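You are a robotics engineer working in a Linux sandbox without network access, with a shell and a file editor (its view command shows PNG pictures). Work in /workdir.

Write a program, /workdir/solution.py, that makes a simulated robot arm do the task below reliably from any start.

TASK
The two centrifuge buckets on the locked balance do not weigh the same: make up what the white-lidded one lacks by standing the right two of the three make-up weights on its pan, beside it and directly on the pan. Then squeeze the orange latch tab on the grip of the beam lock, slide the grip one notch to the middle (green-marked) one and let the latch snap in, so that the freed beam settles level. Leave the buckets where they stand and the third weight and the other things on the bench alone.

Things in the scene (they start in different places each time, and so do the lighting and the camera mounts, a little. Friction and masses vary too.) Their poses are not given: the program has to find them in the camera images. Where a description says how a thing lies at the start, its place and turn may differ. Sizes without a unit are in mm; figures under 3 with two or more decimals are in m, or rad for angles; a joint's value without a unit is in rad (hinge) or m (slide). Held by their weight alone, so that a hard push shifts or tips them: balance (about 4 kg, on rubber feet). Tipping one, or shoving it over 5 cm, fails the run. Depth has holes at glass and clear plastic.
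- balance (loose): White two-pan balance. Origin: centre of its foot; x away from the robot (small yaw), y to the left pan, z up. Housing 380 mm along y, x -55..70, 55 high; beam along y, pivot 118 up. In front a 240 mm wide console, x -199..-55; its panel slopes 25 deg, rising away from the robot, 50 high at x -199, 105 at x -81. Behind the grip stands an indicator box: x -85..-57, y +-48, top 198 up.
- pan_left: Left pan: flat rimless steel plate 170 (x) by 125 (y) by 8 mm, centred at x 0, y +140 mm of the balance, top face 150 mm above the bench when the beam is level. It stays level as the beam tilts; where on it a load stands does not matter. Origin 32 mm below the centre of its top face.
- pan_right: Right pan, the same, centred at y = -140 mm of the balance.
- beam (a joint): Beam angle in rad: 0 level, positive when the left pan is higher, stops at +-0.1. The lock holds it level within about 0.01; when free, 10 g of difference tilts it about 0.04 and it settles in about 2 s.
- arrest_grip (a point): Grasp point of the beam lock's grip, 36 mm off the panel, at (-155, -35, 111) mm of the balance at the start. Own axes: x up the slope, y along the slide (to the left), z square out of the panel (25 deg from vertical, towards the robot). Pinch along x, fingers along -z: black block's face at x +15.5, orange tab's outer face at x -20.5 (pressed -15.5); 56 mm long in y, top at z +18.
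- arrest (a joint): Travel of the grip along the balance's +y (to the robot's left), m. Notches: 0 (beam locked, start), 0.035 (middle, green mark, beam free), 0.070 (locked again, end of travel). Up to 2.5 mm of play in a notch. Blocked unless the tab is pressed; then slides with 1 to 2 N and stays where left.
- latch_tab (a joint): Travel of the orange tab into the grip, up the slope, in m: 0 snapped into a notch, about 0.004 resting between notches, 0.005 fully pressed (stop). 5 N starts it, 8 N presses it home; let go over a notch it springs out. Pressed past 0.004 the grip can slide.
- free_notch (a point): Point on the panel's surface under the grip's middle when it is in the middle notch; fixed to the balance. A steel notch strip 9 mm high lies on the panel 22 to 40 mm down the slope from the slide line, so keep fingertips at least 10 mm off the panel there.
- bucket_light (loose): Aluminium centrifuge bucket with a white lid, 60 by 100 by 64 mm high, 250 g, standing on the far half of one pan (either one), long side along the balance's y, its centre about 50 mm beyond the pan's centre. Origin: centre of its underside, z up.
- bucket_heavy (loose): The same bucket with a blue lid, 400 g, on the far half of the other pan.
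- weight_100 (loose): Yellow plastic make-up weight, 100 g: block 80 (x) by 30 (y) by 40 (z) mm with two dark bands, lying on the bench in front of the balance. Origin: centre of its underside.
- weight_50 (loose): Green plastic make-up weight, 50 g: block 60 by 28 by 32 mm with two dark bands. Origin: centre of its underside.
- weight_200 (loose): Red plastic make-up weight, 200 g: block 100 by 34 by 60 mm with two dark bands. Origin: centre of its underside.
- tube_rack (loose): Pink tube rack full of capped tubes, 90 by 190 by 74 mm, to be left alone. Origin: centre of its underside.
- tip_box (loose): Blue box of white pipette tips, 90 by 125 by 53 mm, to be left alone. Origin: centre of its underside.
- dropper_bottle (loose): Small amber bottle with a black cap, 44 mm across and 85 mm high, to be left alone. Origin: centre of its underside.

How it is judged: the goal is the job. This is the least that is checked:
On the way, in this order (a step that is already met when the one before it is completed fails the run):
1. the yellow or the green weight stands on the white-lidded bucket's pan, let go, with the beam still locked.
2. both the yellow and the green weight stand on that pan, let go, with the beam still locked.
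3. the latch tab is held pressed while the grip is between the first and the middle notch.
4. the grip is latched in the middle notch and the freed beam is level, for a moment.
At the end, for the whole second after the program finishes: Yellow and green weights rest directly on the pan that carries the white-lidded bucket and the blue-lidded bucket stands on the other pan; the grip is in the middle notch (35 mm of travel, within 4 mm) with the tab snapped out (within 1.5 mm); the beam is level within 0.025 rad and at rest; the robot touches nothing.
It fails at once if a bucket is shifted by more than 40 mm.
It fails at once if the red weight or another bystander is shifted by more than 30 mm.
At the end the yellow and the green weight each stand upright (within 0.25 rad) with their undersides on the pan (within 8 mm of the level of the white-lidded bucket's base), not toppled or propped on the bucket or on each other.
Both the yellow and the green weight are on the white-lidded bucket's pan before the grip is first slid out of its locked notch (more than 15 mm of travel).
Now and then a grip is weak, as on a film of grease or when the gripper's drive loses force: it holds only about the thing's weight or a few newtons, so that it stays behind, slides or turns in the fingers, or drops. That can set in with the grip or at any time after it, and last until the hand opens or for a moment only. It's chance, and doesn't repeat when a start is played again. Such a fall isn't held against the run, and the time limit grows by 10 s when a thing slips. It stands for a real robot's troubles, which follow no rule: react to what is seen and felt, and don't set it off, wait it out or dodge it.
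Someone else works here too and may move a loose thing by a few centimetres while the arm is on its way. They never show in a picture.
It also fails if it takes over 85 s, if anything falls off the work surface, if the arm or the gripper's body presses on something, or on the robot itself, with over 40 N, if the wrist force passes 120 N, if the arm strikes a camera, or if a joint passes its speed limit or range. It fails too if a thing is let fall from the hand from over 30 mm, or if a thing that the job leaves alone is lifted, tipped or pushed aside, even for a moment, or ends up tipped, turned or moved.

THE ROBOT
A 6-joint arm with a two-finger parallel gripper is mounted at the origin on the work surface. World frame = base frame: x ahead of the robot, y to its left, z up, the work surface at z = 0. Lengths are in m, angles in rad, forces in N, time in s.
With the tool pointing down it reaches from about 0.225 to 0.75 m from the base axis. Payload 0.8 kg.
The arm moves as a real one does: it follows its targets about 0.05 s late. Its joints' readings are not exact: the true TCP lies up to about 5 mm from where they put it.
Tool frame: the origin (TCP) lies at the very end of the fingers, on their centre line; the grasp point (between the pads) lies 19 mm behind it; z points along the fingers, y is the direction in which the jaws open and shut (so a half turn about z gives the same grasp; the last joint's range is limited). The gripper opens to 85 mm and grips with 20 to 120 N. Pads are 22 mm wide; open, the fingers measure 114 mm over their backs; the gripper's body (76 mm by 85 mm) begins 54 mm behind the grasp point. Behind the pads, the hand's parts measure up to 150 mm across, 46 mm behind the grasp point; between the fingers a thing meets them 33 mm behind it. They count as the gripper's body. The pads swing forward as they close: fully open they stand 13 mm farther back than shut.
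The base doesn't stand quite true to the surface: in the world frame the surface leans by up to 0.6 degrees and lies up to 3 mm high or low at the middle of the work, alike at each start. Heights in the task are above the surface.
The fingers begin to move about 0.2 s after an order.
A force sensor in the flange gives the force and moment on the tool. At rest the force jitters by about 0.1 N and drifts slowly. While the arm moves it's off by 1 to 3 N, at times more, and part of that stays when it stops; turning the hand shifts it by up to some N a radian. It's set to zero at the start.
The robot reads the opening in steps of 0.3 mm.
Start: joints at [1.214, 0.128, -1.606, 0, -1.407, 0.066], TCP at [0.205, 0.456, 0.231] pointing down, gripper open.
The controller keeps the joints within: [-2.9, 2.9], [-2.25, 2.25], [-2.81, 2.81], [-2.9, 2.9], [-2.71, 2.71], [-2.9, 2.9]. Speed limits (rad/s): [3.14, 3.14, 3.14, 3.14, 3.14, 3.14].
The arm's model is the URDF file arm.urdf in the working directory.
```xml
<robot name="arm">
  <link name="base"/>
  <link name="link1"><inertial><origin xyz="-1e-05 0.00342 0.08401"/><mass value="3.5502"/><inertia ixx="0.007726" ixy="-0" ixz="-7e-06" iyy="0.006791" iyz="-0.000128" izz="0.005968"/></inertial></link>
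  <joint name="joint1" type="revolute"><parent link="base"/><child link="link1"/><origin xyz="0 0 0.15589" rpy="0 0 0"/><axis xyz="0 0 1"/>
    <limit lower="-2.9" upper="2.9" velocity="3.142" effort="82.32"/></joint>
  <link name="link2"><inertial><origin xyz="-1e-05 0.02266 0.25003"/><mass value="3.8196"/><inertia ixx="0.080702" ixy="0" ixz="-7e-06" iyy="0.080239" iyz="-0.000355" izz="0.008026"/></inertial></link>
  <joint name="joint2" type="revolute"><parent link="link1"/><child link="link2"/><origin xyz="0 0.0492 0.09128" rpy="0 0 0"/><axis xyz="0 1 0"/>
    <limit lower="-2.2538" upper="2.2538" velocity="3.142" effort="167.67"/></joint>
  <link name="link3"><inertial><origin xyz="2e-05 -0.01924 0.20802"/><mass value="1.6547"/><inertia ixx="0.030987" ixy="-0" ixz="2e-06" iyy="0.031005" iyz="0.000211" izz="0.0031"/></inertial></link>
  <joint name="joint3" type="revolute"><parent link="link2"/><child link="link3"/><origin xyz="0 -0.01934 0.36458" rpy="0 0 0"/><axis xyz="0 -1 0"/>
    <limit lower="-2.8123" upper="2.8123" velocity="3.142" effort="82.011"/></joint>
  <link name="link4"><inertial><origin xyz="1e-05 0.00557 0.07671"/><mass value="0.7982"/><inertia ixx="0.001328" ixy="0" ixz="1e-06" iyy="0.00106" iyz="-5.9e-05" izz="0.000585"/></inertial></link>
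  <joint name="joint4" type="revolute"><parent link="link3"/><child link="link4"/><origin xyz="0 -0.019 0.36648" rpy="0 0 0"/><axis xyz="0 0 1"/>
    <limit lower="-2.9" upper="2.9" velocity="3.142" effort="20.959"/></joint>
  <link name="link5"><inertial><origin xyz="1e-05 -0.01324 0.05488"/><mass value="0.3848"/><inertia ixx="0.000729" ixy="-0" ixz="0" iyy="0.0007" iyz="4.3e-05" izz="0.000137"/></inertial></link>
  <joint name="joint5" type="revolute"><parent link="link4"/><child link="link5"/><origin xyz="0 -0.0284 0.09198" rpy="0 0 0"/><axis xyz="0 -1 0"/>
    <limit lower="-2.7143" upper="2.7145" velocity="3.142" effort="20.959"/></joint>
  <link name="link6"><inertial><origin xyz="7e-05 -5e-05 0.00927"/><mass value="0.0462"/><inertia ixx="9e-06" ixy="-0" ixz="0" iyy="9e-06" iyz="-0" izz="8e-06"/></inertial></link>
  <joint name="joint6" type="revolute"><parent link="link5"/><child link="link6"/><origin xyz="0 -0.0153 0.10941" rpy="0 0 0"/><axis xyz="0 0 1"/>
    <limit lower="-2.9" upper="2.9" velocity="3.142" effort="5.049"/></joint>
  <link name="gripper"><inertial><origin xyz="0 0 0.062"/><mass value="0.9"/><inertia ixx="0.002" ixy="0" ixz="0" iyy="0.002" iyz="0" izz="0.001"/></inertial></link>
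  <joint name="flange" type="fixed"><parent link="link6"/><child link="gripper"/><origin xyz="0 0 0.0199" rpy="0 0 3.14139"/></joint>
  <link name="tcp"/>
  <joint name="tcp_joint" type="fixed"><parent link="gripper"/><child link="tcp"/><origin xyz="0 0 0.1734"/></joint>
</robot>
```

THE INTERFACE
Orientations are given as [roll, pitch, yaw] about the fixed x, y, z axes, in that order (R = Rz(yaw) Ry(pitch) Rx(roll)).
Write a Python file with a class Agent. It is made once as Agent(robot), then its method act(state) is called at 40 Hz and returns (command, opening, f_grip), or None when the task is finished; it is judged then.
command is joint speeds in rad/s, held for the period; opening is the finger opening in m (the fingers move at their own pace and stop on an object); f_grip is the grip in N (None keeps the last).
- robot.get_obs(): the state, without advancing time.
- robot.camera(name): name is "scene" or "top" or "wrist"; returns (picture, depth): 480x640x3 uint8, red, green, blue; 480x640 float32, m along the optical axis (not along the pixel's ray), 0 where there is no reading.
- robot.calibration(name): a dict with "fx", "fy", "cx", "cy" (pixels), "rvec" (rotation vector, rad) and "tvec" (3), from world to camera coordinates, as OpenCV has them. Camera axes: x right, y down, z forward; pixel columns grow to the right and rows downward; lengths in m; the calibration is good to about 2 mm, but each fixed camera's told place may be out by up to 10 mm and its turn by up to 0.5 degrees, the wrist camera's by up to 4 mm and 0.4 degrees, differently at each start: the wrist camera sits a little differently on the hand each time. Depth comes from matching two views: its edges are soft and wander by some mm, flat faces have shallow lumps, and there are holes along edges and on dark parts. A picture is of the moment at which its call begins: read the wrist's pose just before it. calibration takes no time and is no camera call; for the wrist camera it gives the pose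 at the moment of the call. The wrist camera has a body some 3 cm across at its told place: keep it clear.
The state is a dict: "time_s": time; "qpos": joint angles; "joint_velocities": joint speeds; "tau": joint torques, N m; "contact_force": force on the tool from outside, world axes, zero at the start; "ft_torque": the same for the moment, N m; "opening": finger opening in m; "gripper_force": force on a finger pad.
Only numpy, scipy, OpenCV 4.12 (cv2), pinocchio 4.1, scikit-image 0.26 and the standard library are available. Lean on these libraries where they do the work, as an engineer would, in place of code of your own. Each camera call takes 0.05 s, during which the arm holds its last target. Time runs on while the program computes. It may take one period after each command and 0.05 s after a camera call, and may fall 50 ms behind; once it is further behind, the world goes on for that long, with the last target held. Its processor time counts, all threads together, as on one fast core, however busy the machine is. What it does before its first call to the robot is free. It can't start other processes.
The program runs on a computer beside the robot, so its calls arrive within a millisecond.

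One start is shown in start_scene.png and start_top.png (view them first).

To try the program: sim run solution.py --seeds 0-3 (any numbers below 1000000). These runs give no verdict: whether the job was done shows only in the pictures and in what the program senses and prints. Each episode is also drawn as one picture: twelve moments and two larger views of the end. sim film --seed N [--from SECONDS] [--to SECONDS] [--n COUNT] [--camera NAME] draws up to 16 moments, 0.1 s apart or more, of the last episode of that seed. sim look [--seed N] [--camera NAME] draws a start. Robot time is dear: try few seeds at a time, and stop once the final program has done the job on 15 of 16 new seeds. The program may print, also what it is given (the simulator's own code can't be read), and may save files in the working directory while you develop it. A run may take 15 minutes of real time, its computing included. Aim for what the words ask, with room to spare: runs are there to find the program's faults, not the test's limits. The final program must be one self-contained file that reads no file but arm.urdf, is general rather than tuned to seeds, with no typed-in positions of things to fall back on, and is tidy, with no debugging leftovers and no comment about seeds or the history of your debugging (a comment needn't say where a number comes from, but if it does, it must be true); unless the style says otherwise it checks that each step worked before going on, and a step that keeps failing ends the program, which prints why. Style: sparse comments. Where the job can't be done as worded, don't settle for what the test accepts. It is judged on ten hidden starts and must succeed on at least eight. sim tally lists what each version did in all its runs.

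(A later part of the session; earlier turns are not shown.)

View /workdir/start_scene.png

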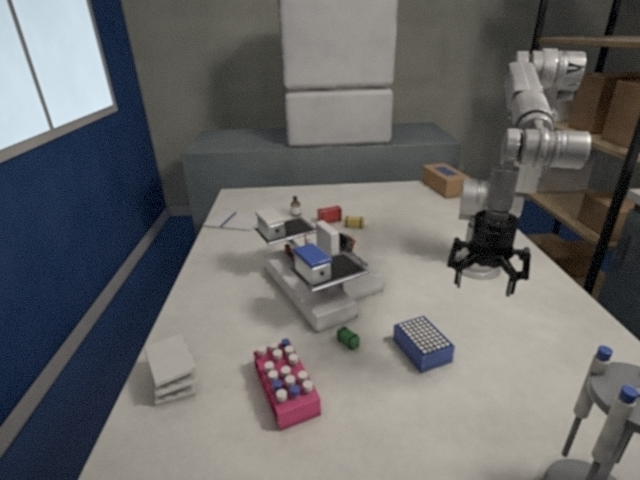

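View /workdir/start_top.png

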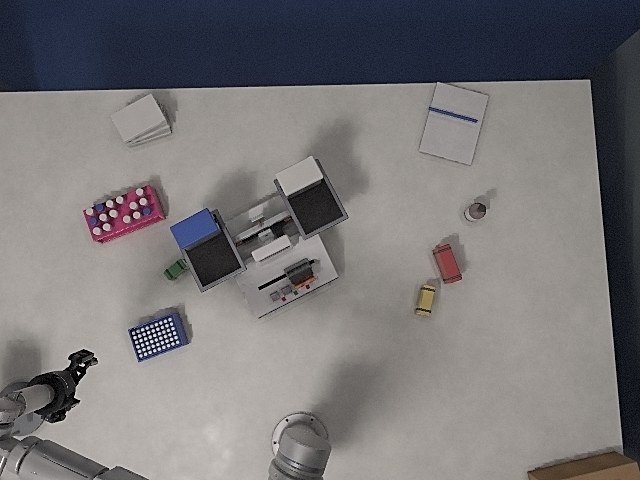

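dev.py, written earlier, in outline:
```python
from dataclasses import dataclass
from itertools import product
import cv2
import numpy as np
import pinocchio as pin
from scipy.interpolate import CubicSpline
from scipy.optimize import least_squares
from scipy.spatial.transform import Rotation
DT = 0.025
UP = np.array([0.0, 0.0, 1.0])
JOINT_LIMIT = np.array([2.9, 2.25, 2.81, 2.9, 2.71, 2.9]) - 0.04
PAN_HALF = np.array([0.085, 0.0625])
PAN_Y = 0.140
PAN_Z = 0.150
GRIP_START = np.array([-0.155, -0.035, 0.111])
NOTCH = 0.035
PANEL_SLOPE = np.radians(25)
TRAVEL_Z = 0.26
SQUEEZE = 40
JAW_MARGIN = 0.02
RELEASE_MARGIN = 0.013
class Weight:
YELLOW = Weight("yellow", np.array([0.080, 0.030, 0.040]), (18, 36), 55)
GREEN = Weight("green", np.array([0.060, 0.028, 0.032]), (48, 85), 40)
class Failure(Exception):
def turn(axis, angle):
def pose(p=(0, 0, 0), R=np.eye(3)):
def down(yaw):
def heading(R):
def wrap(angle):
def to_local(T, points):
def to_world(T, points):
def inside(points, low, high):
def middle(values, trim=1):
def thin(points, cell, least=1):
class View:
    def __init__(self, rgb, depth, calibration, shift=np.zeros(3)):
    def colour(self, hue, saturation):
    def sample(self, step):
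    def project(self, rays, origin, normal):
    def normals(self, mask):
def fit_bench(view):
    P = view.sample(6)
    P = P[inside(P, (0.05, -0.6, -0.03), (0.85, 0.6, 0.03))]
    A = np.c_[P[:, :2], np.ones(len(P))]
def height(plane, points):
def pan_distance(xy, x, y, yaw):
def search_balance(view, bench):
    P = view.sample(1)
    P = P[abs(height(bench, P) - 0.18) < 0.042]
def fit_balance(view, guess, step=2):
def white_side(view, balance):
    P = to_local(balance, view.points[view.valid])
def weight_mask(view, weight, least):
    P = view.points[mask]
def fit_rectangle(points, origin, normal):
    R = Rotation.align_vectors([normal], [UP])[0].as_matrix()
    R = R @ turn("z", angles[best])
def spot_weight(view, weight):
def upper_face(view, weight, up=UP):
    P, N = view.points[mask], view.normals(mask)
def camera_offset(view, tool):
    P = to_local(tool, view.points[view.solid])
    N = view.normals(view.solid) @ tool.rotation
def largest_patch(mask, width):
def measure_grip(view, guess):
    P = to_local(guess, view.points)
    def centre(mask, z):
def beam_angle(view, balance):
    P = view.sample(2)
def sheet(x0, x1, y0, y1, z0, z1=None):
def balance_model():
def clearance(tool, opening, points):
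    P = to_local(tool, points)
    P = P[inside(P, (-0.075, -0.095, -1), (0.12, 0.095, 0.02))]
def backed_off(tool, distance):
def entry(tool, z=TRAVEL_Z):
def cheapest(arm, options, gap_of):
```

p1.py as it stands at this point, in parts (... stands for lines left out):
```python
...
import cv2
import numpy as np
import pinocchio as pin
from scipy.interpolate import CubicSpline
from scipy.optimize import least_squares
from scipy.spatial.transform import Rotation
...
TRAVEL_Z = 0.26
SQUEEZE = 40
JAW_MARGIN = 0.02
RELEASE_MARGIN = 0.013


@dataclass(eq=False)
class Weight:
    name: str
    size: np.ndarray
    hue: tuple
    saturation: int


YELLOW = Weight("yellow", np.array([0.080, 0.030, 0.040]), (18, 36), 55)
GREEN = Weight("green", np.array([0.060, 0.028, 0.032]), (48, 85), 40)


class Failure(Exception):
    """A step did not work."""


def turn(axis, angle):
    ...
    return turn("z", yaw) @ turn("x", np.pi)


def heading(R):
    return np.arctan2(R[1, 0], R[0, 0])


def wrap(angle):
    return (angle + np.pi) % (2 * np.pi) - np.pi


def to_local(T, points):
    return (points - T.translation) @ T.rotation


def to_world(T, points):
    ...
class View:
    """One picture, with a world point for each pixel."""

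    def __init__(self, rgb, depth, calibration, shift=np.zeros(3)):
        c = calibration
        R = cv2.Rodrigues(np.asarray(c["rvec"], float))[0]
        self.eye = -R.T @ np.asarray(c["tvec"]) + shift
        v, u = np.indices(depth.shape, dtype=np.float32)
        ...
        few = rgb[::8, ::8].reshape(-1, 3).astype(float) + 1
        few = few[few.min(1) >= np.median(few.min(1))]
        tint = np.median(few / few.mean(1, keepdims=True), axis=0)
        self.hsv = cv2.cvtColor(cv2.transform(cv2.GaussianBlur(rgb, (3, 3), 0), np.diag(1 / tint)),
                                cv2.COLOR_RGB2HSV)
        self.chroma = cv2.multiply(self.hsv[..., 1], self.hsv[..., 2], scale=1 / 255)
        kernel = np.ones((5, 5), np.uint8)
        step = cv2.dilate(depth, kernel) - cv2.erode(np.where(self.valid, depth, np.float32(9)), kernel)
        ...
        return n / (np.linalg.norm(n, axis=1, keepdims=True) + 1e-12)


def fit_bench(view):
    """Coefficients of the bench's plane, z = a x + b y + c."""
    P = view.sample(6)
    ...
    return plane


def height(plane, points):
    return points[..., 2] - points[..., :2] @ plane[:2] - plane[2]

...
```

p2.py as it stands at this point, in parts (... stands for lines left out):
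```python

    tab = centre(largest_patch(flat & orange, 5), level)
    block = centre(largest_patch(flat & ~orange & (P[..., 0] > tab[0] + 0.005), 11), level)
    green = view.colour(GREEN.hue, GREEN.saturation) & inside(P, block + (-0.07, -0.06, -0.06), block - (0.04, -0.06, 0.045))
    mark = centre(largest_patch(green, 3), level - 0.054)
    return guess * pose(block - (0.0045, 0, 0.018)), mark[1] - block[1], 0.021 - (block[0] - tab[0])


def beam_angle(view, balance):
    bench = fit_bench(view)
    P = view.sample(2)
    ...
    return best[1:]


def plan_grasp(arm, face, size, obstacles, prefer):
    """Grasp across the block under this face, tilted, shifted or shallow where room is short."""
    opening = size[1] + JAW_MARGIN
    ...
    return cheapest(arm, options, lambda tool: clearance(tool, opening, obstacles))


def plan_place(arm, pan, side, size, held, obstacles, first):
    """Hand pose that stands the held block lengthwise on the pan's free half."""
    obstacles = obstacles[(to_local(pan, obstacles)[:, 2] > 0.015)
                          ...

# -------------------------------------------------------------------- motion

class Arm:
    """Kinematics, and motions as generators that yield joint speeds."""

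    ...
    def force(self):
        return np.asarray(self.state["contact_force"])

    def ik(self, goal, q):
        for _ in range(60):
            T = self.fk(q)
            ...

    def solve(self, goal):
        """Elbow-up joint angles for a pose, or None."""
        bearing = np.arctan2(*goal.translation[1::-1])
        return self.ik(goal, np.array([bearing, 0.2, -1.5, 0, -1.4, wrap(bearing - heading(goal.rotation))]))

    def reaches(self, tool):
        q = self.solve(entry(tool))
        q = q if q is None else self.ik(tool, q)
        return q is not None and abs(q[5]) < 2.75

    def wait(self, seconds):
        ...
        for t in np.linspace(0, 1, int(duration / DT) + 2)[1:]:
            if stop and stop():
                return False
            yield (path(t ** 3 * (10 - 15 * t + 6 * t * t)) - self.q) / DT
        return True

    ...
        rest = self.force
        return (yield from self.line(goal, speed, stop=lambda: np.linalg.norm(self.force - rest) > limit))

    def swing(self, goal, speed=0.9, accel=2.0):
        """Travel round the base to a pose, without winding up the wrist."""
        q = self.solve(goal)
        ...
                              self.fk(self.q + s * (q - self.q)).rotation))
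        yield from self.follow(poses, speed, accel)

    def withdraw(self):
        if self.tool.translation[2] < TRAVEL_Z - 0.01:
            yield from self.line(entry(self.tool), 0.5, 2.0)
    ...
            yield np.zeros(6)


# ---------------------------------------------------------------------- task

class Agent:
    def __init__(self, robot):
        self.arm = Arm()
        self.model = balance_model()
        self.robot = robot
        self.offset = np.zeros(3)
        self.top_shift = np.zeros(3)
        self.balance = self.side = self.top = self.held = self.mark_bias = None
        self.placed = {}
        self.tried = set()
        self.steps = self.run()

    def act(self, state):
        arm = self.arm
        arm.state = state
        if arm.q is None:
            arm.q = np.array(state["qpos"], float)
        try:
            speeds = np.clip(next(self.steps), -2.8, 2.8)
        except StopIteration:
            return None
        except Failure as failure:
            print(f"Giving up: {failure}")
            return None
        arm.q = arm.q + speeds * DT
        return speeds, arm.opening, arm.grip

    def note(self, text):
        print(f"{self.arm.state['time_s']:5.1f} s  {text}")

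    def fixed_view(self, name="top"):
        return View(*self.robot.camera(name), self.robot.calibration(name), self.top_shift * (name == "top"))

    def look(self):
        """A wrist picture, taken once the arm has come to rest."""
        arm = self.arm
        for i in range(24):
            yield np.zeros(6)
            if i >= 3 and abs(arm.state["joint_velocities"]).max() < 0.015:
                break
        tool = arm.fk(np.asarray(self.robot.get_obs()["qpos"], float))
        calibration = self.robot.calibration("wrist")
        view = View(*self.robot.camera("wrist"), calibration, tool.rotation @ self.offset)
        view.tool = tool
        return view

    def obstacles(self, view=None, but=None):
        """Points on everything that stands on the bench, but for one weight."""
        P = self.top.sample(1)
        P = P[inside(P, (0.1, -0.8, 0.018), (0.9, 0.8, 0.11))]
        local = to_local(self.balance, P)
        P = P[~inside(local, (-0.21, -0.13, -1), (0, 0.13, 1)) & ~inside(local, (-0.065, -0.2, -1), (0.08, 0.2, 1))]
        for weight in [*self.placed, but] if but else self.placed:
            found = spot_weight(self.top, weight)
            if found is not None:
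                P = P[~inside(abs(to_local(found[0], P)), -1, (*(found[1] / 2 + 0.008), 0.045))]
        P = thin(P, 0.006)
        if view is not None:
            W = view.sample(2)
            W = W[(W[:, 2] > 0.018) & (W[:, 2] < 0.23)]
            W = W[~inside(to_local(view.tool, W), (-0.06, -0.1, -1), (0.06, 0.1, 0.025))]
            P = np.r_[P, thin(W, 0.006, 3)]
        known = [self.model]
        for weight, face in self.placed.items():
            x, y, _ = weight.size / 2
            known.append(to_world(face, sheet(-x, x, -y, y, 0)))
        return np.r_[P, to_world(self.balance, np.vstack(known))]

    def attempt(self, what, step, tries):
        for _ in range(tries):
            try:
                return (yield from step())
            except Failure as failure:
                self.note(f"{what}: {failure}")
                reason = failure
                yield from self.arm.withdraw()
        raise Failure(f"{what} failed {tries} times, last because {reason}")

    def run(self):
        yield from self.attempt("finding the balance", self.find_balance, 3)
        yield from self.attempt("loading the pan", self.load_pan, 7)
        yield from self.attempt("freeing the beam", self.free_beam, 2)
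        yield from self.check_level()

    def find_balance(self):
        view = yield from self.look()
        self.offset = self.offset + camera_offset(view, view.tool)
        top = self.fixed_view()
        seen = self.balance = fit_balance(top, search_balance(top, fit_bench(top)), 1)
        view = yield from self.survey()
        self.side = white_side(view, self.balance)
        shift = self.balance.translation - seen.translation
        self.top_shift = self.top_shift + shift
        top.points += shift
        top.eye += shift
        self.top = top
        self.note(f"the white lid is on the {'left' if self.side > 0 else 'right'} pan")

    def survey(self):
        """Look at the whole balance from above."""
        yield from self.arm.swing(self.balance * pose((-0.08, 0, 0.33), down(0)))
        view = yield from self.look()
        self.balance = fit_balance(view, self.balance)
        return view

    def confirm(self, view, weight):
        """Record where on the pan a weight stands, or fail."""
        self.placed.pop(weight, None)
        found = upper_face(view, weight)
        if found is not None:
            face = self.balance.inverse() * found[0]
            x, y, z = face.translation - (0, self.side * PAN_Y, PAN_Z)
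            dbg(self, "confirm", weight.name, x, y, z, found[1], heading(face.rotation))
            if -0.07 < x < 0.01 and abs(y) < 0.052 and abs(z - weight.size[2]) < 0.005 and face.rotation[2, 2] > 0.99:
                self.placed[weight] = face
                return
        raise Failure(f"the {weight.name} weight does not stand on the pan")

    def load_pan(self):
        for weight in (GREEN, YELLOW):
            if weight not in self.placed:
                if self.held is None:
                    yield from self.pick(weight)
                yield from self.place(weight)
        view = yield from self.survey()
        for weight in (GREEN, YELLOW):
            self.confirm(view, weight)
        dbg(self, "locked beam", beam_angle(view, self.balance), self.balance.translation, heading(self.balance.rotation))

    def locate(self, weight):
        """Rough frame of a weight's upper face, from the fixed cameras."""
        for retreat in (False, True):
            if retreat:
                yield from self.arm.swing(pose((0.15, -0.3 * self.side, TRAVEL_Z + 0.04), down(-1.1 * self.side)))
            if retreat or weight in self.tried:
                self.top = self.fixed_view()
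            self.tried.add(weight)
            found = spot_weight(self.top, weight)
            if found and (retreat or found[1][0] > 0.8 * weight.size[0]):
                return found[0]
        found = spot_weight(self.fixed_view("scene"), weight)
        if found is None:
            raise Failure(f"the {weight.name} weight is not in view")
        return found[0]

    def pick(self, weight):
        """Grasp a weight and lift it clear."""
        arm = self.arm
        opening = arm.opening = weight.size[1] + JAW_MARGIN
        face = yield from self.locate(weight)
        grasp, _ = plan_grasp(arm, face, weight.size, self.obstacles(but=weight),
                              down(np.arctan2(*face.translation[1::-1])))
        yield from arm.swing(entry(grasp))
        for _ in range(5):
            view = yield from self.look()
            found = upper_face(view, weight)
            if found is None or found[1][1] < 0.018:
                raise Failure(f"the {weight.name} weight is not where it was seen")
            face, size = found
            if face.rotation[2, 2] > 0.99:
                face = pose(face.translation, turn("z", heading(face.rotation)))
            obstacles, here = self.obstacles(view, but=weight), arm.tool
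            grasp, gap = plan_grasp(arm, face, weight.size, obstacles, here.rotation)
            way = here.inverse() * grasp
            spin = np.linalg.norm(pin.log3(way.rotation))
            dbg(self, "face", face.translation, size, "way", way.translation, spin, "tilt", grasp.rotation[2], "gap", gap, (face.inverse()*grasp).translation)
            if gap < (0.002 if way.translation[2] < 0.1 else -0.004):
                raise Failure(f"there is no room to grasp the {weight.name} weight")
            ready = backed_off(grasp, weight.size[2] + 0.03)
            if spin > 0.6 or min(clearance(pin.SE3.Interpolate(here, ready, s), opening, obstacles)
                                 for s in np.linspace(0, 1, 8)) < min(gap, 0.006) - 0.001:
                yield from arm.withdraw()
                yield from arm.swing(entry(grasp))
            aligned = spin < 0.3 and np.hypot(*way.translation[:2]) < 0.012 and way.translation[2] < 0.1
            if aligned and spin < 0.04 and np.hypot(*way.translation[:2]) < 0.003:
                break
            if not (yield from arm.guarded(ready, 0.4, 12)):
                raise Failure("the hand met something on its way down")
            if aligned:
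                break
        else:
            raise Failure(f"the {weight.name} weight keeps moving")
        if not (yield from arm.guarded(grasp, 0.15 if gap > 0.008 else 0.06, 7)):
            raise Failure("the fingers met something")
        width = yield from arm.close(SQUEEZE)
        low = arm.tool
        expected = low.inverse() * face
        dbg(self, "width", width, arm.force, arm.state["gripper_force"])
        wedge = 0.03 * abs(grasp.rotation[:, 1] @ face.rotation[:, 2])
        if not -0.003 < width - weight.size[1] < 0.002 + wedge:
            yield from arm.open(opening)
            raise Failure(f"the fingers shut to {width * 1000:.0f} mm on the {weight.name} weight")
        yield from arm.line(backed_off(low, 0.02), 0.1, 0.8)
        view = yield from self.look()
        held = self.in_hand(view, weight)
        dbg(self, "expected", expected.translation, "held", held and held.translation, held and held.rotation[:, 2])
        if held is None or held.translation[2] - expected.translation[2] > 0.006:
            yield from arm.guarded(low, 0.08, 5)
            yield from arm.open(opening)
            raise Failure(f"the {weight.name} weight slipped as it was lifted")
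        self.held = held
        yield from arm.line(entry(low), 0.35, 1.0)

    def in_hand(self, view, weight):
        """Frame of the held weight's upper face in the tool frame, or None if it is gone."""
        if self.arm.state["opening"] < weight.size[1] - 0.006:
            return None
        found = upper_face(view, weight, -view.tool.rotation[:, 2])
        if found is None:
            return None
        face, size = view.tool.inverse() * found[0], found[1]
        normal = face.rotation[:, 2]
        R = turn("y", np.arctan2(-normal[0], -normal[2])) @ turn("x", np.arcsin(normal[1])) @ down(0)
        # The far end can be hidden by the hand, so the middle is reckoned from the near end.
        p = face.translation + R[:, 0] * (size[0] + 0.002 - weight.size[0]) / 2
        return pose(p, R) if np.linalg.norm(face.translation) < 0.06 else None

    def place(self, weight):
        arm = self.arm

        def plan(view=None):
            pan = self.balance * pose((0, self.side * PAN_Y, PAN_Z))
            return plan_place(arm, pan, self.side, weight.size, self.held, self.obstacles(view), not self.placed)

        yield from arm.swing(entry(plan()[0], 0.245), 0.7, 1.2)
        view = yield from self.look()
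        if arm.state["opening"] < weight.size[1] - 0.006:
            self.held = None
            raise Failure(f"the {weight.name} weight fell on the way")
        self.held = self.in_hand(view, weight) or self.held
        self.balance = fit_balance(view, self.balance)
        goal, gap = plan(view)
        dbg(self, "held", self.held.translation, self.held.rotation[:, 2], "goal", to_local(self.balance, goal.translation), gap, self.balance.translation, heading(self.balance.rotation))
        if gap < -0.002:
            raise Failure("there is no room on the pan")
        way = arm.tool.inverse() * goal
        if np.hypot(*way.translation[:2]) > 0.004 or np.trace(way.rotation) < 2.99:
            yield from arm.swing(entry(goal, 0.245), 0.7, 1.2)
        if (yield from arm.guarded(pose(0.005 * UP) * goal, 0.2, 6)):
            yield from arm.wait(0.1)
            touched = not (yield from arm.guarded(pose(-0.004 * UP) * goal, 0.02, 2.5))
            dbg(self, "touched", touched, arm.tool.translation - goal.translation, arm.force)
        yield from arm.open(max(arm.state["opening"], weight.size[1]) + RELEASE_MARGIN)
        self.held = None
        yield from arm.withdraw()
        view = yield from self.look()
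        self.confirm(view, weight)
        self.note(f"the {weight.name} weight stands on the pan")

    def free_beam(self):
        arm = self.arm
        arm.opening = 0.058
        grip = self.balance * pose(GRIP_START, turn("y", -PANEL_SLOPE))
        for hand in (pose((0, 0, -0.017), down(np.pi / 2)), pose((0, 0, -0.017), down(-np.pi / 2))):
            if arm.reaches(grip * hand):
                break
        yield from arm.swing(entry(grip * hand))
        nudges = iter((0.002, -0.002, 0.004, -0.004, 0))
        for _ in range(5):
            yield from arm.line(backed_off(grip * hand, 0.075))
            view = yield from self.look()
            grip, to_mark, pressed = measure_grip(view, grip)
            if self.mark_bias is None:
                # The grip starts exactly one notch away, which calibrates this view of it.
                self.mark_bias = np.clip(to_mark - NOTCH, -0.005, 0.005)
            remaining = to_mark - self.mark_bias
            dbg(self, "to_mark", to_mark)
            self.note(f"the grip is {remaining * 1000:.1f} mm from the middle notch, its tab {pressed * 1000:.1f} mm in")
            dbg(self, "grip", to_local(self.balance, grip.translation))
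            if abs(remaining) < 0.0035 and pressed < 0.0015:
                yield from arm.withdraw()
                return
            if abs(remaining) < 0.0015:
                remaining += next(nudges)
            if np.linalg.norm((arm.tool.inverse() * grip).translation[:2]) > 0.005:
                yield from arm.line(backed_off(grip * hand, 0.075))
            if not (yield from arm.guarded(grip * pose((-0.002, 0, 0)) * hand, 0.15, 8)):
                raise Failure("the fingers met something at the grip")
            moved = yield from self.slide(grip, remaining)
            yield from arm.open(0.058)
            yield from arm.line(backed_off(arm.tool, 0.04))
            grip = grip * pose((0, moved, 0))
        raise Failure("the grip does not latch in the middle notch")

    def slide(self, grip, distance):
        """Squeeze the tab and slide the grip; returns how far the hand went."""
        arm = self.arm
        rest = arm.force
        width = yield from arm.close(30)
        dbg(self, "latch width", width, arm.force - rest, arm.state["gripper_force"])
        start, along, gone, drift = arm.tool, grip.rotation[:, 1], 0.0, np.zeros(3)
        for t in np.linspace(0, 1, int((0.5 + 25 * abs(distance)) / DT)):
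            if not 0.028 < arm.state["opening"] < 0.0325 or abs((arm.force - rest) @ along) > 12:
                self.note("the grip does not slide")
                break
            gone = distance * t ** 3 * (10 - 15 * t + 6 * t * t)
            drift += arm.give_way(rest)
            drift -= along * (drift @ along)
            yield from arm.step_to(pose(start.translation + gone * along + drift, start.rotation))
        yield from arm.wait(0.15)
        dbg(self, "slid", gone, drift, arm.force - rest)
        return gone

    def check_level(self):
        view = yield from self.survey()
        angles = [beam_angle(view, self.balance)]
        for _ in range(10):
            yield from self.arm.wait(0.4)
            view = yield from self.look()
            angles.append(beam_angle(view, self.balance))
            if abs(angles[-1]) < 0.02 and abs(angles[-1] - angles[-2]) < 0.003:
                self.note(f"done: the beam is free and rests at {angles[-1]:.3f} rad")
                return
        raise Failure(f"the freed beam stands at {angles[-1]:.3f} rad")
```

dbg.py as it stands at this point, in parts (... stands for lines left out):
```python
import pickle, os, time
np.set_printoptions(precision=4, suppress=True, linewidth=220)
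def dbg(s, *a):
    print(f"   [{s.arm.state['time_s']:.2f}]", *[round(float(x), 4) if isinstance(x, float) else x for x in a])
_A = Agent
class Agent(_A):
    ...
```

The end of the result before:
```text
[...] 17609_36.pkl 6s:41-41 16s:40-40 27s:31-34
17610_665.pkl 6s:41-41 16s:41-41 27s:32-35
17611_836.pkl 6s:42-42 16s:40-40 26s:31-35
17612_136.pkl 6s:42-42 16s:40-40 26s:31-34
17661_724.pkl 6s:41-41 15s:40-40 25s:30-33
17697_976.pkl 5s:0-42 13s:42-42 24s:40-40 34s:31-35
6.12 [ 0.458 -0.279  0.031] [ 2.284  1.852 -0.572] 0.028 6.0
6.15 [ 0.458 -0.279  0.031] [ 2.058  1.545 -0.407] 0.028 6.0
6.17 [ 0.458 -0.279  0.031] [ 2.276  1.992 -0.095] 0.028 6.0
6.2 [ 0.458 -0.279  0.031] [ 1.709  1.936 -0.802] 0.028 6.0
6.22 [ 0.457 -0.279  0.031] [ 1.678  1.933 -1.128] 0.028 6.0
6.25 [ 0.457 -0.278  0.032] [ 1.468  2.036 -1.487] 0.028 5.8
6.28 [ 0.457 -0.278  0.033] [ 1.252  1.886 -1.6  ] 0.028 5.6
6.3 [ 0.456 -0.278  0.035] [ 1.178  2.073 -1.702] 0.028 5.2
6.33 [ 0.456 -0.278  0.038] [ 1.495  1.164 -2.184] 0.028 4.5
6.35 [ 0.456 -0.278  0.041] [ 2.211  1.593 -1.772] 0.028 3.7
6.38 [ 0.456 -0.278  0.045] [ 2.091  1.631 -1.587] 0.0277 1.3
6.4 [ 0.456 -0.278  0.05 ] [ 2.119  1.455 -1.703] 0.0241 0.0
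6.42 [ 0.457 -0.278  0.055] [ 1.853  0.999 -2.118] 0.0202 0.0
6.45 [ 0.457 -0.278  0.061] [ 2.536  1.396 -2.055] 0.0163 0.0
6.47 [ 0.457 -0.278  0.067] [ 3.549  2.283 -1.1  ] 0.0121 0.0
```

```bash
cd /workdir; python3 - <<'E'
s=open('p1.py').read()
s=s.replace('''        self.hsv = cv2.cvtColor(cv2.transform(cv2.GaussianBlur(rgb, (3, 3), 0), np.diag(1 / tint)),
                                cv2.COLOR_RGB2HSV)
''','''        self.rgb = cv2.transform(cv2.GaussianBlur(rgb, (3, 3), 0), np.diag(1 / tint))
        self.hsv = cv2.cvtColor(self.rgb, cv2.COLOR_RGB2HSV)
''')
s=s.replace("def __init__(self, rgb, depth, calibration, shift=np.zeros(3)):\n        c = calibration\n","def __init__(self, rgb, depth, calibration, shift=0, tool=None):\n        self.tool, c = tool, calibration\n")
a=s.index("def fit_bench");b=s.index("def height")
s=s[:a]+'''def fit_level(P, what):
    """Coefficients of the plane z = a x + b y + c on which most of the points lie."""
    if len(P) < 60:
        raise Failure(f"{what} is not in view")
    A = np.c_[P[:, :2], np.ones(len(P))]
    keep = np.ones(len(P), bool)
    for tolerance in (0.01, 0.005, 0.003, 0.003):
        plane = np.linalg.lstsq(A[keep], P[keep, 2], rcond=None)[0]
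        keep = abs(A @ plane - P[:, 2]) < tolerance
    return plane


def fit_bench(view):
    P = view.sample(6)
    return fit_level(P[inside(P, (0.05, -0.6, -0.03), (0.85, 0.6, 0.03))], "the bench")


'''+s[b:]
s=s.replace('''class Failure(''','''@dataclass
class Hold:
    """A way to take a block of this size, in the frame of its upper face, across y."""
    face: pin.SE3
    size: np.ndarray
    purpose: str  # "load" it on the pan, "move" it to free bench, or "tip" it there so that its +x face is up
    tool: pin.SE3 = None
    gap: float = 0.0

    @property
    def opening(self):
        return min(self.size[1] + JAW_MARGIN, 0.085)


class Failure(''')
s=s.replace('''def heading(R):
    return np.arctan2(R[1, 0], R[0, 0])
''','''def heading(R):
    return np.arctan2(R[1, 0], R[0, 0])


def bearing(T):
    return np.arctan2(T.translation[1], T.translation[0])


def angle_between(A, B):
    return np.linalg.norm(pin.log3(A.T @ B))
''')
open('p1.py','w').write(s)

s=open('p2.py').read()
s=s.replace('''    green = view.colour(GREEN.hue, GREEN.saturation) & inside(P, block + (-0.07, -0.06, -0.06), block - (0.04, -0.06, 0.045))
    mark = centre(largest_patch(green, 3), level - 0.054)
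''','''    # Glare can all but wash the mark out, so it is taken as the greenest part of its strip.
    strip = view.valid & inside(P, block + (-0.068, -0.055, -0.06), block + (-0.04, 0.055, -0.047))
    green = view.rgb @ np.float32([-0.5, 1, -0.5])
    plain, peak = np.percentile(green[strip], [50, 99]) if strip.any() else (0, 0)
    mark = centre(largest_patch(strip & (green > max((plain + peak) / 2, plain + 4)), 3), level - 0.054)
''')
s=s.replace('''def beam_angle(''','''def standing_on_pan(view, pan, weight):
    """The weight's upper face in the pan's frame, if it stands upright right on the pan."""
    found = upper_face(view, weight)
    if found is None:
        return None
    face = pan.inverse() * found[0]
    if not inside(face.translation, (-0.07, -0.052, 0), (0.01, 0.052, 0.05)) or face.rotation[2, 2] < 0.99:
        return None
    P = to_local(pan, view.sample(2))
    top = height(fit_level(P[inside(P, (-0.083, -0.06, -0.008), (0.02, 0.06, 0.008))], "the pan"), face.translation)
    dbg(None, "standing", weight.name, face.translation, top, found[1])
    return face if -0.55 * (weight.size[2] - weight.size[1]) < top - weight.size[2] < 0.004 else None


def beam_angle(''')
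a=s.index("def plan_grasp");b=s.index("def plan_place")
s=s[:a]+'''def ways_to_hold(weight, face, seen, fell_from):
    """The holds that suit how the weight lies, best first."""
    length, width, tall = weight.size
    crosswise = face * pose(R=turn("z", np.pi / 2))
    if seen[0] < 0.75 * length:
        tip, plain = Hold(face, np.array([tall, width, length]), "tip"), np.array([tall, width, length])
    elif seen[1] > (width + tall) / 2 - 0.0012:
        tip, plain = Hold(crosswise, np.array([tall, length, width]), "tip"), np.array([length, tall, width])
    else:
        return [Hold(face, weight.size, "load"), Hold(crosswise, np.array([width, length, tall]), "move")]
    # Top and underside look alike; a block that has toppled points its top away from where it fell.
    if tip.face.rotation[:2, 0] @ (face.translation - fell_from)[:2] < 0:
        tip.face = tip.face * pose(R=turn("z", np.pi))
    return [tip, Hold(face, plain, "move")]


def plan_grasp(arm, hold, obstacles, prefer):
    """Hand pose for a hold and its clearance: tilted, shifted or shallow where room is short."""
    size, tipping = hold.size, hold.purpose == "tip"
    centre = hold.face * pose((0, 0, -size[2] / 2))
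    obstacles = obstacles[np.linalg.norm(obstacles - centre.translation, axis=1) < 0.28]
    obstacles = obstacles[~inside(abs(to_local(centre, obstacles)), -1, size / 2 + (0.007, 0.007, 0.01))]
    below = (min(size[0], size[2]) if tipping else size[2]) / 2
    pads_back = 0.013 * (size[1] / 0.085) ** 2.5
    pitches = (np.pi / 4,) if tipping else (0, 0.26, -0.26, 0.52, -0.52)
    rolls, shifts = ((0, 0.15, -0.15, 0.3, -0.3), (0, 0.008, -0.008)) if hold.purpose == "load" else ((0,), (0,))
    options = []
    for flip, pitch, roll in product((0, np.pi), pitches, rolls):
        R = turn("y", pitch) @ down(flip) @ turn("x", roll)
        cost = 3 * abs(pitch) + 16 * abs(roll) + 0.3 * angle_between(prefer, centre.rotation @ R)
        deepest = below - 0.008 - 0.011 * abs(np.sin(pitch)) - (hold.opening / 2 + 0.005) * abs(np.sin(roll))
        for shift, lift in product(shifts, (0, 0.006, 0.011)):
            depth = min(deepest, 0.012) - lift
            if depth > 0.011 - below or not lift:
                options.append((cost + 100 * abs(shift) + 200 * lift,
                                centre * pose(R[:, 2] * (depth + pads_back) + (shift, 0, 0), R)))
    return cheapest(arm, options, lambda tool: clearance(tool, hold.opening, obstacles))


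def plan_parking(arm, bench, tall, held, obstacles):
    """Hand pose that stands the held block on a near, free part of the bench."""
    here, options = arm.tool, []
    for r, angle in product((0.36, 0.43, 0.5, 0.57), np.arange(-0.9, 0.91, 0.1)):
        x, y = r * np.cos(angle), r * np.sin(angle)
        room = np.hypot(*(obstacles[:, :2] - (x, y)).T).min()
        if room > 0.08:
            for yaw in angle + np.arange(4) * np.pi / 2:
                tool = pose((x, y, bench @ (x, y, 1) + tall), turn("z", yaw)) * held.inverse()
                options.append((4 * np.hypot(*(here.translation[:2] - (x, y))) + 40 * max(0, 0.15 - room)
                                + 0.3 * angle_between(here.rotation, tool.rotation), tool))
    return cheapest(arm, options, lambda tool: clearance(tool, 0.085, obstacles))


'''+s[b:]
s=s.replace('''        bearing = np.arctan2(*goal.translation[1::-1])
        return self.ik(goal, np.array([bearing, 0.2, -1.5, 0, -1.4, wrap(bearing - heading(goal.rotation))]))''','''        base = bearing(backed_off(goal, 0.3))
        return self.ik(goal, np.array([base, 0.2, -1.5, 0, -1.4, wrap(base - heading(goal.rotation))]))''')
s=s.replace("return q is not None and abs(q[5]) < 2.75","return q is not None and abs(q[5]) < 2.75 and q[4] < -0.2")
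a=s.index("    def swing(");b=s.index("    def withdraw(")
s=s[:a]+'''    def touch_down(self, goal, margin):
        """Lower the load to a pose, feeling for the surface over the last stretch."""
        if not (yield from self.guarded(pose(margin * UP) * goal, 0.2, 9)):
            if self.tool.translation[2] > goal.translation[2] + 0.012:
                raise Failure("the load met something on its way down")
            return
        yield from self.wait(0.2)
        rest = self.force[2]
        yield from self.line(pose(-margin * UP) * goal, 0.02, stop=lambda: self.force[2] - rest > 3)

    def swing(self, goal, speed=0.9, accel=2.0, via=None):
        """Travel to a pose without winding up the wrist: round the base, or bent towards two points."""
        q = self.solve(goal)
        if q is None:
            raise Failure("a pose is out of reach")
        start, s = self.tool, np.linspace(0, 1, 17)
        r, angle, z = np.linspace(*[(np.hypot(*T.translation[:2]), bearing(T), T.translation[2])
                                    for T in (start, goal)], len(s)).T
        path = np.c_[r * np.cos(angle), r * np.sin(angle), z]
        if via is not None:
            path[:, :2] = BPoly(np.array([start.translation, *via, goal.translation])[:, None], [0, 1])(s)[:, :2]
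        yield from self.follow([pose(p, self.fk(self.q + t * (q - self.q)).rotation) for p, t in zip(path, s)],
                               speed, accel)

'''+s[b:]
s=s.replace('''    def ik(self''','''    @property
    def weak(self):
        return self.state["gripper_force"] < 0.3 * self.grip

    def ik(self''')
s=s[:s.index("# ---------------------------------------------------------------------- task")]
s+='''# ---------------------------------------------------------------------- task

class Agent:
    def __init__(self, robot):
        self.arm = Arm()
        self.model = balance_model()
        self.robot = robot
        self.wrist_shift, self.top_shift, self.fell_from = np.zeros((3, 3))
        self.balance = self.bench = self.side = self.top = self.mark_bias = None
        self.hold = self.held = None  # How the weight in the hand was taken, and its face in the tool frame.
        self.placed, self.sought = {}, set()
        self.steps = self.run()

    def act(self, state):
        arm = self.arm
        arm.state = state
        if arm.q is None:
            arm.q = np.array(state["qpos"], float)
        if self.held is not None and state["opening"] < self.hold.size[1] - 0.006:
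            self.held, self.fell_from = None, arm.tool.translation
        try:
            speeds = np.clip(next(self.steps), -2.8, 2.8)
        except StopIteration:
            return None
        except Failure as failure:
            print(f"Giving up: {failure}")
            return None
        arm.q = arm.q + speeds * DT
        return speeds, arm.opening, arm.grip

    def run(self):
        yield from self.attempt("finding the balance", self.find_balance, 3)
        yield from self.attempt("loading the pan", self.load_pan, 6)
        yield from self.attempt("freeing the beam", self.free_beam, 3)
        yield from self.attempt("checking the beam", self.check_level, 2)

    def attempt(self, what, step, tries):
        for _ in range(tries):
            try:
                return (yield from step())
            except Failure as failure:
                self.note(f"{what}: {failure}")
                reason = failure
            yield from self.arm.withdraw()
        raise Failure(f"{what} failed {tries} times, last because {reason}")

    def note(self, text):
        print(f"{self.arm.state['time_s']:5.1f} s  {text}")

    @property
    def pan(self):
        return self.balance * pose((0, self.side * PAN_Y, PAN_Z))

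    def fixed_view(self, name="top"):
        return View(*self.robot.camera(name), self.robot.calibration(name), self.top_shift * (name == "top"))

    def look(self):
        """A wrist picture, taken once the arm has come to rest."""
        arm = self.arm
        for i in range(24):
            yield np.zeros(6)
            if i >= 3 and abs(np.asarray(arm.state["joint_velocities"])).max() < 0.015:
                break
        tool = arm.fk(np.asarray(self.robot.get_obs()["qpos"], float))
        calibration = self.robot.calibration("wrist")
        return View(*self.robot.camera("wrist"), calibration, tool.rotation @ self.wrist_shift, tool)

    def survey(self):
        """Look at the whole balance from above."""
        yield from self.arm.swing(self.balance * pose((-0.08, 0, 0.33), down(0)))
        view = yield from self.look()
        self.balance = fit_balance(view, self.balance)
        return view

    def obstacles(self, but, view=None):
        """Points on everything that stands on the bench, but for one weight."""
        P = self.top.sample(1)
        P = P[inside(P, (0.1, -0.8, 0.018), (0.9, 0.8, 0.11))]
        local = to_local(self.balance, P)
        P = P[~inside(local, (-0.21, -0.13, -1), (0, 0.13, 1)) & ~inside(local, (-0.065, -0.2, -1), (0.08, 0.2, 1))]
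        for weight in [*self.placed, but]:
            found = spot_weight(self.top, weight)
            if found is not None:
                P = P[~inside(abs(to_local(found[0], P)), -1, (*(found[1] / 2 + 0.008), 0.08))]
        parts = [thin(P, 0.006), to_world(self.balance, self.model)]
        for weight, face in self.placed.items():
            x, y, _ = weight.size / 2
            parts.append(to_world(self.pan * face, sheet(-x, x, -y, y, 0)))
        if view is not None:
            P = view.sample(2)
            P = P[(P[:, 2] > 0.018) & (P[:, 2] < 0.23)]
            parts.append(thin(P[~inside(to_local(view.tool, P), (-0.06, -0.1, -1), (0.06, 0.1, 0.025))], 0.006, 3))
        return np.vstack(parts)

    def find_balance(self):
        """Locate the balance and bring the top and wrist cameras into line with the hand."""
        view = yield from self.look()
        self.wrist_shift = self.wrist_shift + camera_offset(view, view.tool)
        top = self.fixed_view()
        rough = self.balance = fit_balance(top, search_balance(top, fit_bench(top)), 1)
        view = yield from self.survey()
        self.side, self.bench = white_side(view, self.balance), fit_bench(view)
        shift = self.balance.translation - rough.translation
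        self.top_shift = self.top_shift + shift
        top.points += shift
        top.eye += shift
        self.top = top
        self.note(f"the white lid is on the {'left' if self.side > 0 else 'right'} pan")

    def load_pan(self):
        for weight in (GREEN, YELLOW):
            for _ in range(4):
                if weight not in self.placed and self.held is None:
                    yield from self.pick(weight)
                if weight in self.placed:
                    break
                yield from self.place(weight) if self.hold.purpose == "load" else self.park(weight)
            if weight not in self.placed:
                raise Failure(f"the {weight.name} weight cannot be brought upright and within grasp")
        view = yield from self.survey()
        for weight in (GREEN, YELLOW):
            self.confirm(view, weight)

    def confirm(self, view, weight):
        self.placed.pop(weight, None)
        face = standing_on_pan(view, self.pan, weight)
        if face is None:
            raise Failure(f"the {weight.name} weight does not stand on the pan")
        self.placed[weight] = face

    def locate(self, weight):
        """Rough frame of a weight's upper face, from the fixed cameras."""
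        if weight in self.sought:
            self.top = self.fixed_view()
        self.sought.add(weight)
        found = spot_weight(self.top, weight)
        if found is None or found[1][0] < 0.8 * weight.size[0]:
            aside = np.copysign(1.1, bearing(self.arm.tool))
            yield from self.arm.swing(pose(R=turn("z", aside)) * pose((0.3, 0, 0.3), down(0)))
            yield from self.arm.wait(0.1)
            self.top = self.fixed_view()
            found = spot_weight(self.top, weight) or spot_weight(self.fixed_view("scene"), weight)
        if found is None:
            raise Failure(f"the {weight.name} weight is not in view")
        return found[0]

    def choose_hold(self, weight, view, obstacles):
        found = upper_face(view, weight)
        if found is None or found[1][1] < 0.018:
            raise Failure(f"the {weight.name} weight is not where it was seen")
        face, seen = found
        if face.rotation[2, 2] > 0.99:
            face = pose(face.translation, turn("z", heading(face.rotation)))
        holds = []
        for hold in ways_to_hold(weight, face, seen, self.fell_from):
            try:
                hold.tool, hold.gap = plan_grasp(self.arm, hold, obstacles, view.tool.rotation)
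            except Failure:
                continue
            holds.append(hold)
            dbg(self, "hold", hold.purpose, face.translation, seen, "tilt", hold.tool.rotation[2], "gap", hold.gap, (hold.face.inverse() * hold.tool).translation)
            if hold.gap > 0.003:
                return hold
        if not holds:
            raise Failure(f"the {weight.name} weight is out of reach")
        return max(holds, key=lambda hold: hold.gap)

    def approach(self, weight):
        """Line the open hand up just over a weight; returns the hold, or None if it can stay where it is."""
        arm = self.arm
        hold = Hold((yield from self.locate(weight)), weight.size, "load")
        arm.opening = hold.opening
        yield from arm.swing(entry(plan_grasp(arm, hold, self.obstacles(weight), down(bearing(hold.face)))[0]))
        for _ in range(6):
            view = yield from self.look()
            face = standing_on_pan(view, self.pan, weight) if self.placed else None
            if face is not None:
                self.placed[weight] = face
                yield from arm.withdraw()
                return None
            obstacles, here = self.obstacles(weight, view), arm.tool
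            hold = self.choose_hold(weight, view, obstacles)
            way = to_local(here, hold.tool.translation)
            aside, spin = np.hypot(*way[:2]), angle_between(here.rotation, hold.tool.rotation)
            close = way[2] < 0.1 and aside < 0.012 and spin < 0.3
            if hold.gap < (0.002 if close else -0.004):
                raise Failure(f"there is no room to grasp the {weight.name} weight")
            yield from arm.open(hold.opening)
            if close and aside < 0.002 and spin < 0.04:
                return hold
            ready = backed_off(hold.tool, min(hold.size[2], 0.05) + 0.03)
            if spin > 0.6 or min(clearance(pin.SE3.Interpolate(here, ready, s), hold.opening, obstacles)
                                 for s in np.linspace(0, 1, 8)) < min(hold.gap, 0.006) - 0.001:
                yield from arm.withdraw()
                yield from arm.swing(entry(hold.tool))
            if not (yield from arm.guarded(ready, 0.4, 12)):
                raise Failure("the hand met something on its way down")
            if close:
                return hold
        raise Failure(f"the {weight.name} weight keeps moving")

    def pick(self, weight):
        """Grasp a weight and lift it clear; if the grip gives, put it back and fail."""
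        arm = self.arm
        hold = yield from self.approach(weight)
        if hold is None:
            return
        roomy = hold.gap > 0.008 and hold.opening - hold.size[1] > 0.01
        if not (yield from arm.guarded(hold.tool, 0.15 if roomy else 0.06, 7)):
            raise Failure("the fingers met something")
        width = yield from arm.close(SQUEEZE)
        low = arm.tool
        wedge = 0.03 * abs(low.rotation[:, 1] @ hold.face.rotation[:, 2])
        dbg(self, "width", width, arm.force, arm.state["gripper_force"])
        if not -0.003 < width - hold.size[1] < 0.002 + wedge:
            yield from arm.open(max(hold.opening, min(width + 0.01, 0.085)))
            raise Failure(f"the fingers shut to {width * 1000:.0f} mm on the {weight.name} weight")
        expected = low.inverse() * hold.face
        self.hold, self.held = hold, expected
        firm = yield from arm.line(backed_off(low, 0.02), 0.1, 0.8, stop=lambda: arm.weak)
        if firm and hold.purpose == "load":
            seen = held_face((yield from self.look()), weight)
            dbg(self, "expected", expected.translation, "held", seen and seen.translation, seen and seen.rotation[:, 2])
            firm = seen is not None and seen.translation[2] < expected.translation[2] + 0.006
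            if firm and self.held is not None:
                self.held = seen
        if firm and (yield from arm.line(entry(low), 0.35, 1.0, stop=lambda: arm.weak)) and self.held is not None:
            return
        if self.held is not None:
            yield from arm.line(backed_off(low, 0.015), 0.3, 1.0, stop=lambda: self.held is None)
        if self.held is not None:
            yield from arm.guarded(low, 0.05, 5)
        self.held = None
        if arm.state["opening"] > hold.size[1] - 0.006:
            yield from arm.open(hold.opening)
        raise Failure(f"the grip on the {weight.name} weight gave")

    def release(self):
        arm = self.arm
        if self.held is not None:
            self.held, self.fell_from = None, arm.tool.translation
            yield from arm.open(min(arm.state["opening"] + RELEASE_MARGIN, 0.085))
        yield from arm.withdraw()

    def park(self, weight):
        """Stand a weight on free bench, where it can be taken properly."""
        arm, size = self.arm, self.hold.size
        held, tall = self.held, size[2]
        if self.hold.purpose == "tip":
            held, tall = held * pose((size[0] / 2, 0, -size[2] / 2), turn("y", np.pi / 2)), size[0]
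        self.note(f"the {weight.name} weight has to be {'stood up' if self.hold.purpose == 'tip' else 'moved'} first")
        goal, gap = plan_parking(arm, self.bench, tall, held, self.obstacles(weight))
        if gap < 0.005:
            raise Failure("there is no free place on the bench")
        yield from arm.swing(entry(goal), 0.55, 1.2)
        if self.held is None:
            raise Failure(f"the {weight.name} weight fell on the way")
        yield from arm.touch_down(goal, 0.007)
        yield from self.release()

    def place(self, weight):
        arm = self.arm

        def plan(view=None):
            if self.held is None:
                raise Failure(f"the {weight.name} weight fell on the way")
            return plan_place(arm, self.pan, self.side, weight.size, self.held, self.obstacles(weight, view),
                              not self.placed)

        # From the far side the load goes round the console, so that it never hangs over the mechanism.
        x, y, _ = to_local(self.balance, arm.tool.translation)
        via = None
        if self.side * y < 0.08:
            via = to_world(self.balance, np.array([[min(x, -0.34), y, 0], [-0.38, self.side * 0.24, 0]]))
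        yield from arm.swing(entry(plan()[0], 0.245), 0.6, 1.2, via)
        view = yield from self.look()
        if self.held is not None:
            self.held = held_face(view, weight) or self.held
        self.balance = fit_balance(view, self.balance)
        goal, gap = plan(view)
        dbg(self, "held", self.held.translation, self.held.rotation[:, 2], "goal", to_local(self.balance, goal.translation), gap, self.balance.translation, heading(self.balance.rotation))
        if gap < -0.002:
            raise Failure("there is no room on the pan")
        if (np.hypot(*to_local(arm.tool, goal.translation)[:2]) > 0.004
                or angle_between(arm.tool.rotation, goal.rotation) > 0.1):
            yield from arm.swing(entry(goal, 0.245), 0.6, 1.2)
        if self.held is not None:
            yield from arm.touch_down(goal, 0.0045)
            dbg(self, "touch", arm.tool.translation - goal.translation, arm.force)
        yield from self.release()
        self.confirm((yield from self.look()), weight)
        self.note(f"the {weight.name} weight stands on the pan")

    def free_beam(self):
        arm = self.arm
        arm.opening = GRIP_OPENING
        grip = self.balance * pose(GRIP_START, turn("y", -PANEL_SLOPE))
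        hand = pose((0, 0, -0.017), down(np.pi / 2))
        if not arm.reaches(grip * hand):
            hand = hand * pose(R=turn("z", np.pi))
        yield from arm.swing(entry(grip * hand))
        aim, other_aims = 0.0, iter((0.002, -0.002, 0.004, -0.004))
        for _ in range(4):
            yield from arm.line(backed_off(grip * hand, 0.075))
            grip, to_mark, pressed = measure_grip((yield from self.look()), grip)
            if self.mark_bias is None:
                # The grip starts exactly one notch away, which calibrates this view of it.
                self.mark_bias = np.clip(to_mark - NOTCH, -0.006, 0.006)
            remaining = to_mark - self.mark_bias
            dbg(self, "to_mark", to_mark, to_local(self.balance, grip.translation))
            self.note(f"the grip is {remaining * 1000:.1f} mm from the middle notch, its tab {pressed * 1000:.1f} mm in")
            if abs(remaining) < 0.005 and pressed < 0.0015:
                yield from arm.withdraw()
                return
            if abs(remaining + aim) < 0.0015:
                aim = next(other_aims)
            if np.hypot(*to_local(arm.tool, grip.translation)[:2]) > 0.006:
                yield from arm.line(backed_off(grip * hand, 0.075))
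            if not (yield from arm.guarded(grip * pose((-0.001, 0, 0)) * hand, 0.15, 8)):
                raise Failure("the fingers met something at the grip")
            moved = yield from self.slide(grip.rotation[:, 1], remaining + aim)
            yield from arm.open(GRIP_OPENING)
            yield from arm.line(backed_off(arm.tool, 0.04))
            grip = grip * pose((0, moved, 0))
        raise Failure("the grip does not latch in the middle notch")

    def slide(self, along, distance):
        """Squeeze the tab and slide the grip, yielding across the slide; returns how far the hand went."""
        arm = self.arm
        rest = arm.force
        yield from arm.close(30)
        dbg(self, "latch width", arm.state["opening"], arm.force - rest, arm.state["gripper_force"])
        start, gone, drift = arm.tool, 0.0, np.zeros(3)
        for t in np.linspace(0, 1, int((0.5 + 25 * abs(distance)) / DT)):
            if not 0.028 < arm.state["opening"] < 0.0322 or abs((arm.force - rest) @ along) > 12:
                self.note("the grip does not slide")
                break
            gone = distance * ease(t)
            drift += arm.give_way(rest)
            drift -= along * (drift @ along)
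            yield from arm.step_to(pose(start.translation + gone * along + drift, start.rotation))
        yield from arm.wait(0.15)
        return gone

    def check_level(self):
        angle = beam_angle((yield from self.survey()), self.balance)
        for _ in range(6):
            yield from self.arm.wait(0.4)
            before, angle = angle, beam_angle((yield from self.look()), self.balance)
            if abs(angle) < 0.02 and abs(angle - before) < 0.003:
                self.note(f"done: the beam is free and rests at {angle:.3f} rad")
                return
        raise Failure(f"the freed beam stands at {angle:.3f} rad")
'''
s=s.replace('''def standing_on_pan(''','''def held_face(view, weight):
    """The held weight's upper face in the tool frame, or None if it is not seen there."""
    found = upper_face(view, weight, -view.tool.rotation[:, 2])
    if found is None:
        return None
    face, seen = view.tool.inverse() * found[0], found[1]
    normal = face.rotation[:, 2]
    R = turn("y", np.arctan2(-normal[0], -normal[2])) @ turn("x", np.arcsin(normal[1])) @ down(0)
    # The far end can be hidden by the hand, so the middle is reckoned from the near end.
    p = face.translation + R[:, 0] * (seen[0] + 0.002 - weight.size[0]) / 2
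    return pose(p, R) if inside(abs(p), -1, (0.04, 0.008, 0.055)) else None


def standing_on_pan(''')
s=s.replace("path(t ** 3 * (10 - 15 * t + 6 * t * t))","path(ease(t))").replace("class Arm:",'''def ease(t):
    return t ** 3 * (10 - 15 * t + 6 * t * t)


class Arm:''')
open('p2.py','w').write(s)
s=open('p1.py').read()
s=s.replace("import CubicSpline","import BPoly, CubicSpline").replace("RELEASE_MARGIN = 0.013\n","RELEASE_MARGIN = 0.014\nGRIP_OPENING = 0.058\n")
open('p1.py','w').write(s)
s=open('dbg.py').read()
s=s.replace('''f"   [{s.arm.state['time_s']:.2f}]"''','''f"   [{s.arm.state['time_s'] if s else 0:.2f}]"''').replace("80 + 4","93")
open('dbg.py','w').write(s)
E
cat > mk.sh <<'E'
cat p1.py p2.py | grep -v '^ *dbg(' > solution.py; cp solution.py lib.py; cat p1.py p2.py dbg.py > dev.py
E
sh mk.sh; cat > t7.py <<'E'
from dev import *
import glob
A=Arm()
for f in sorted(glob.glob('data/run_*')):
    S,log=pickle.load(open(f,'rb'));top=View(*S[1][1:4]);B=fit_balance(top,search_balance(top,fit_bench(top)),1);out=[]
    off=camera_offset(View(*S[0][1:4]),A.fk(S[0][4]['qpos']))
    for i,s in enumerate(S[2:]):
        if s[0]!='wrist':continue
        T=A.fk(s[4]['qpos']);v=View(*s[1:4],T.rotation@off,T)
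        if i==0:B=fit_balance(v,B);side=white_side(v,B);continue
        L=B.inverse()*T
        if abs(L.rotation[0,2]-.42)<.05 and abs(L.rotation[2,0])<.05 and abs(L.translation[1])<.06:
            G=B*pose(GRIP_START,turn('y',-PANEL_SLOPE));G=G*pose((0,L.translation[1]+.035,0))
            g,r,p=measure_grip(v,G);out.append((round(r*1e3,1),round(p*1e3,1)))
        elif s[4]['opening']>.035 and L.translation[2]>.23 and L.translation[0]>-.2 and abs(L.translation[1])<.2:
            for w in(GREEN,YELLOW):standing_on_pan(v,B*pose((0,side*PAN_Y,PAN_Z)),w)
    print(f,out)
E
python3 t7.py > o7.txt; grep run_ o7.txt | tr -d 'npfloat' ; grep standing o7.txt | sed 's/\[[^]]*\]//g' | awk '{print $2,$3}' | sort | awk '{a[$1]=a[$1]" "$2} END{for(k in a)print k,a[k]}'
```

```text
d/ru_17152_180.k []
d/ru_17176_529.k [(.64(31.8), .64(0.4)), (.64(-4.4), .64(0.5))]
d/ru_17193_109.k [(.64(31.7), .64(0.3)), (.64(-4.0), .64(0.3))]
d/ru_17413_949.k [(.64(32.1), .64(0.6)), (.64(-3.0), .64(0.5))]
d/ru_17414_934.k [(.64(31.3), .64(0.4)), (.64(-4.8), .64(0.4))]
d/ru_17415_710.k [(.64(31.6), .64(0.5)), (.64(-4.1), .64(0.3))]
d/ru_17442_803.k []
d/ru_17543_431.k [(.64(31.8), .64(0.6)), (.64(-4.2), .64(0.6)), (.64(-3.0), .64(0.6))]
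d/ru_17609_36.k [(.64(33.4), .64(0.5)), (.64(-3.2), .64(0.6))]
d/ru_17610_665.k [(.64(31.6), .64(0.4)), (.64(-4.8), .64(0.5))]
d/ru_17611_836.k [(.64(31.7), .64(0.4)), (.64(-4.0), .64(0.5))]
d/ru_17612_136.k [(.64(31.9), .64(0.6)), (.64(-4.3), .64(0.7)), (.64(-3.5), .64(0.5))]
d/ru_17661_724.k [(.64(30.2), .64(0.4)), (.64(-5.4), .64(0.5))]
d/ru_17697_976.k [(.64(32.3), .64(0.5)), (.64(-4.0), .64(0.5))]
yellow  0.0396 0.0397 0.0397 0.0397 0.0397 0.0397 0.0397 0.0397 0.0398 0.0398 0.0398 0.0398 0.0398 0.0398 0.0398 0.0398 0.0398 0.0398 0.0398 0.0398 0.0398 0.0398 0.0398 0.0398 0.0398 0.0398 0.0398 0.0398 0.0398 0.0398 0.0398 0.0398 0.0398 0.0398 0.0398 0.0398 0.0398 0.0398 0.0399 0.0399 0.0399 0.0399 0.0399 0.0399 0.0399 0.0399 0.0399 0.04
green  0.0318 0.0318 0.0318 0.0318 0.0318 0.0318 0.0318 0.0318 0.0318 0.0318 0.0318 0.0318 0.0318 0.0318 0.0318 0.0318 0.0319 0.0319 0.0319 0.0319 0.0319 0.0319 0.0319 0.0319 0.0319 0.0319 0.0319 0.0319 0.0319 0.0319 0.0319 0.0319 0.0319 0.0319 0.0319 0.0319 0.0319 0.0319 0.0319 0.0319 0.0319 0.0319 0.032 0.032 0.032 0.032 0.032 0.032 0.032 0.032 0.032 0.032 0.032 0.032 0.032 0.032 0.032 0.032 0.032 0.032 0.0321
```

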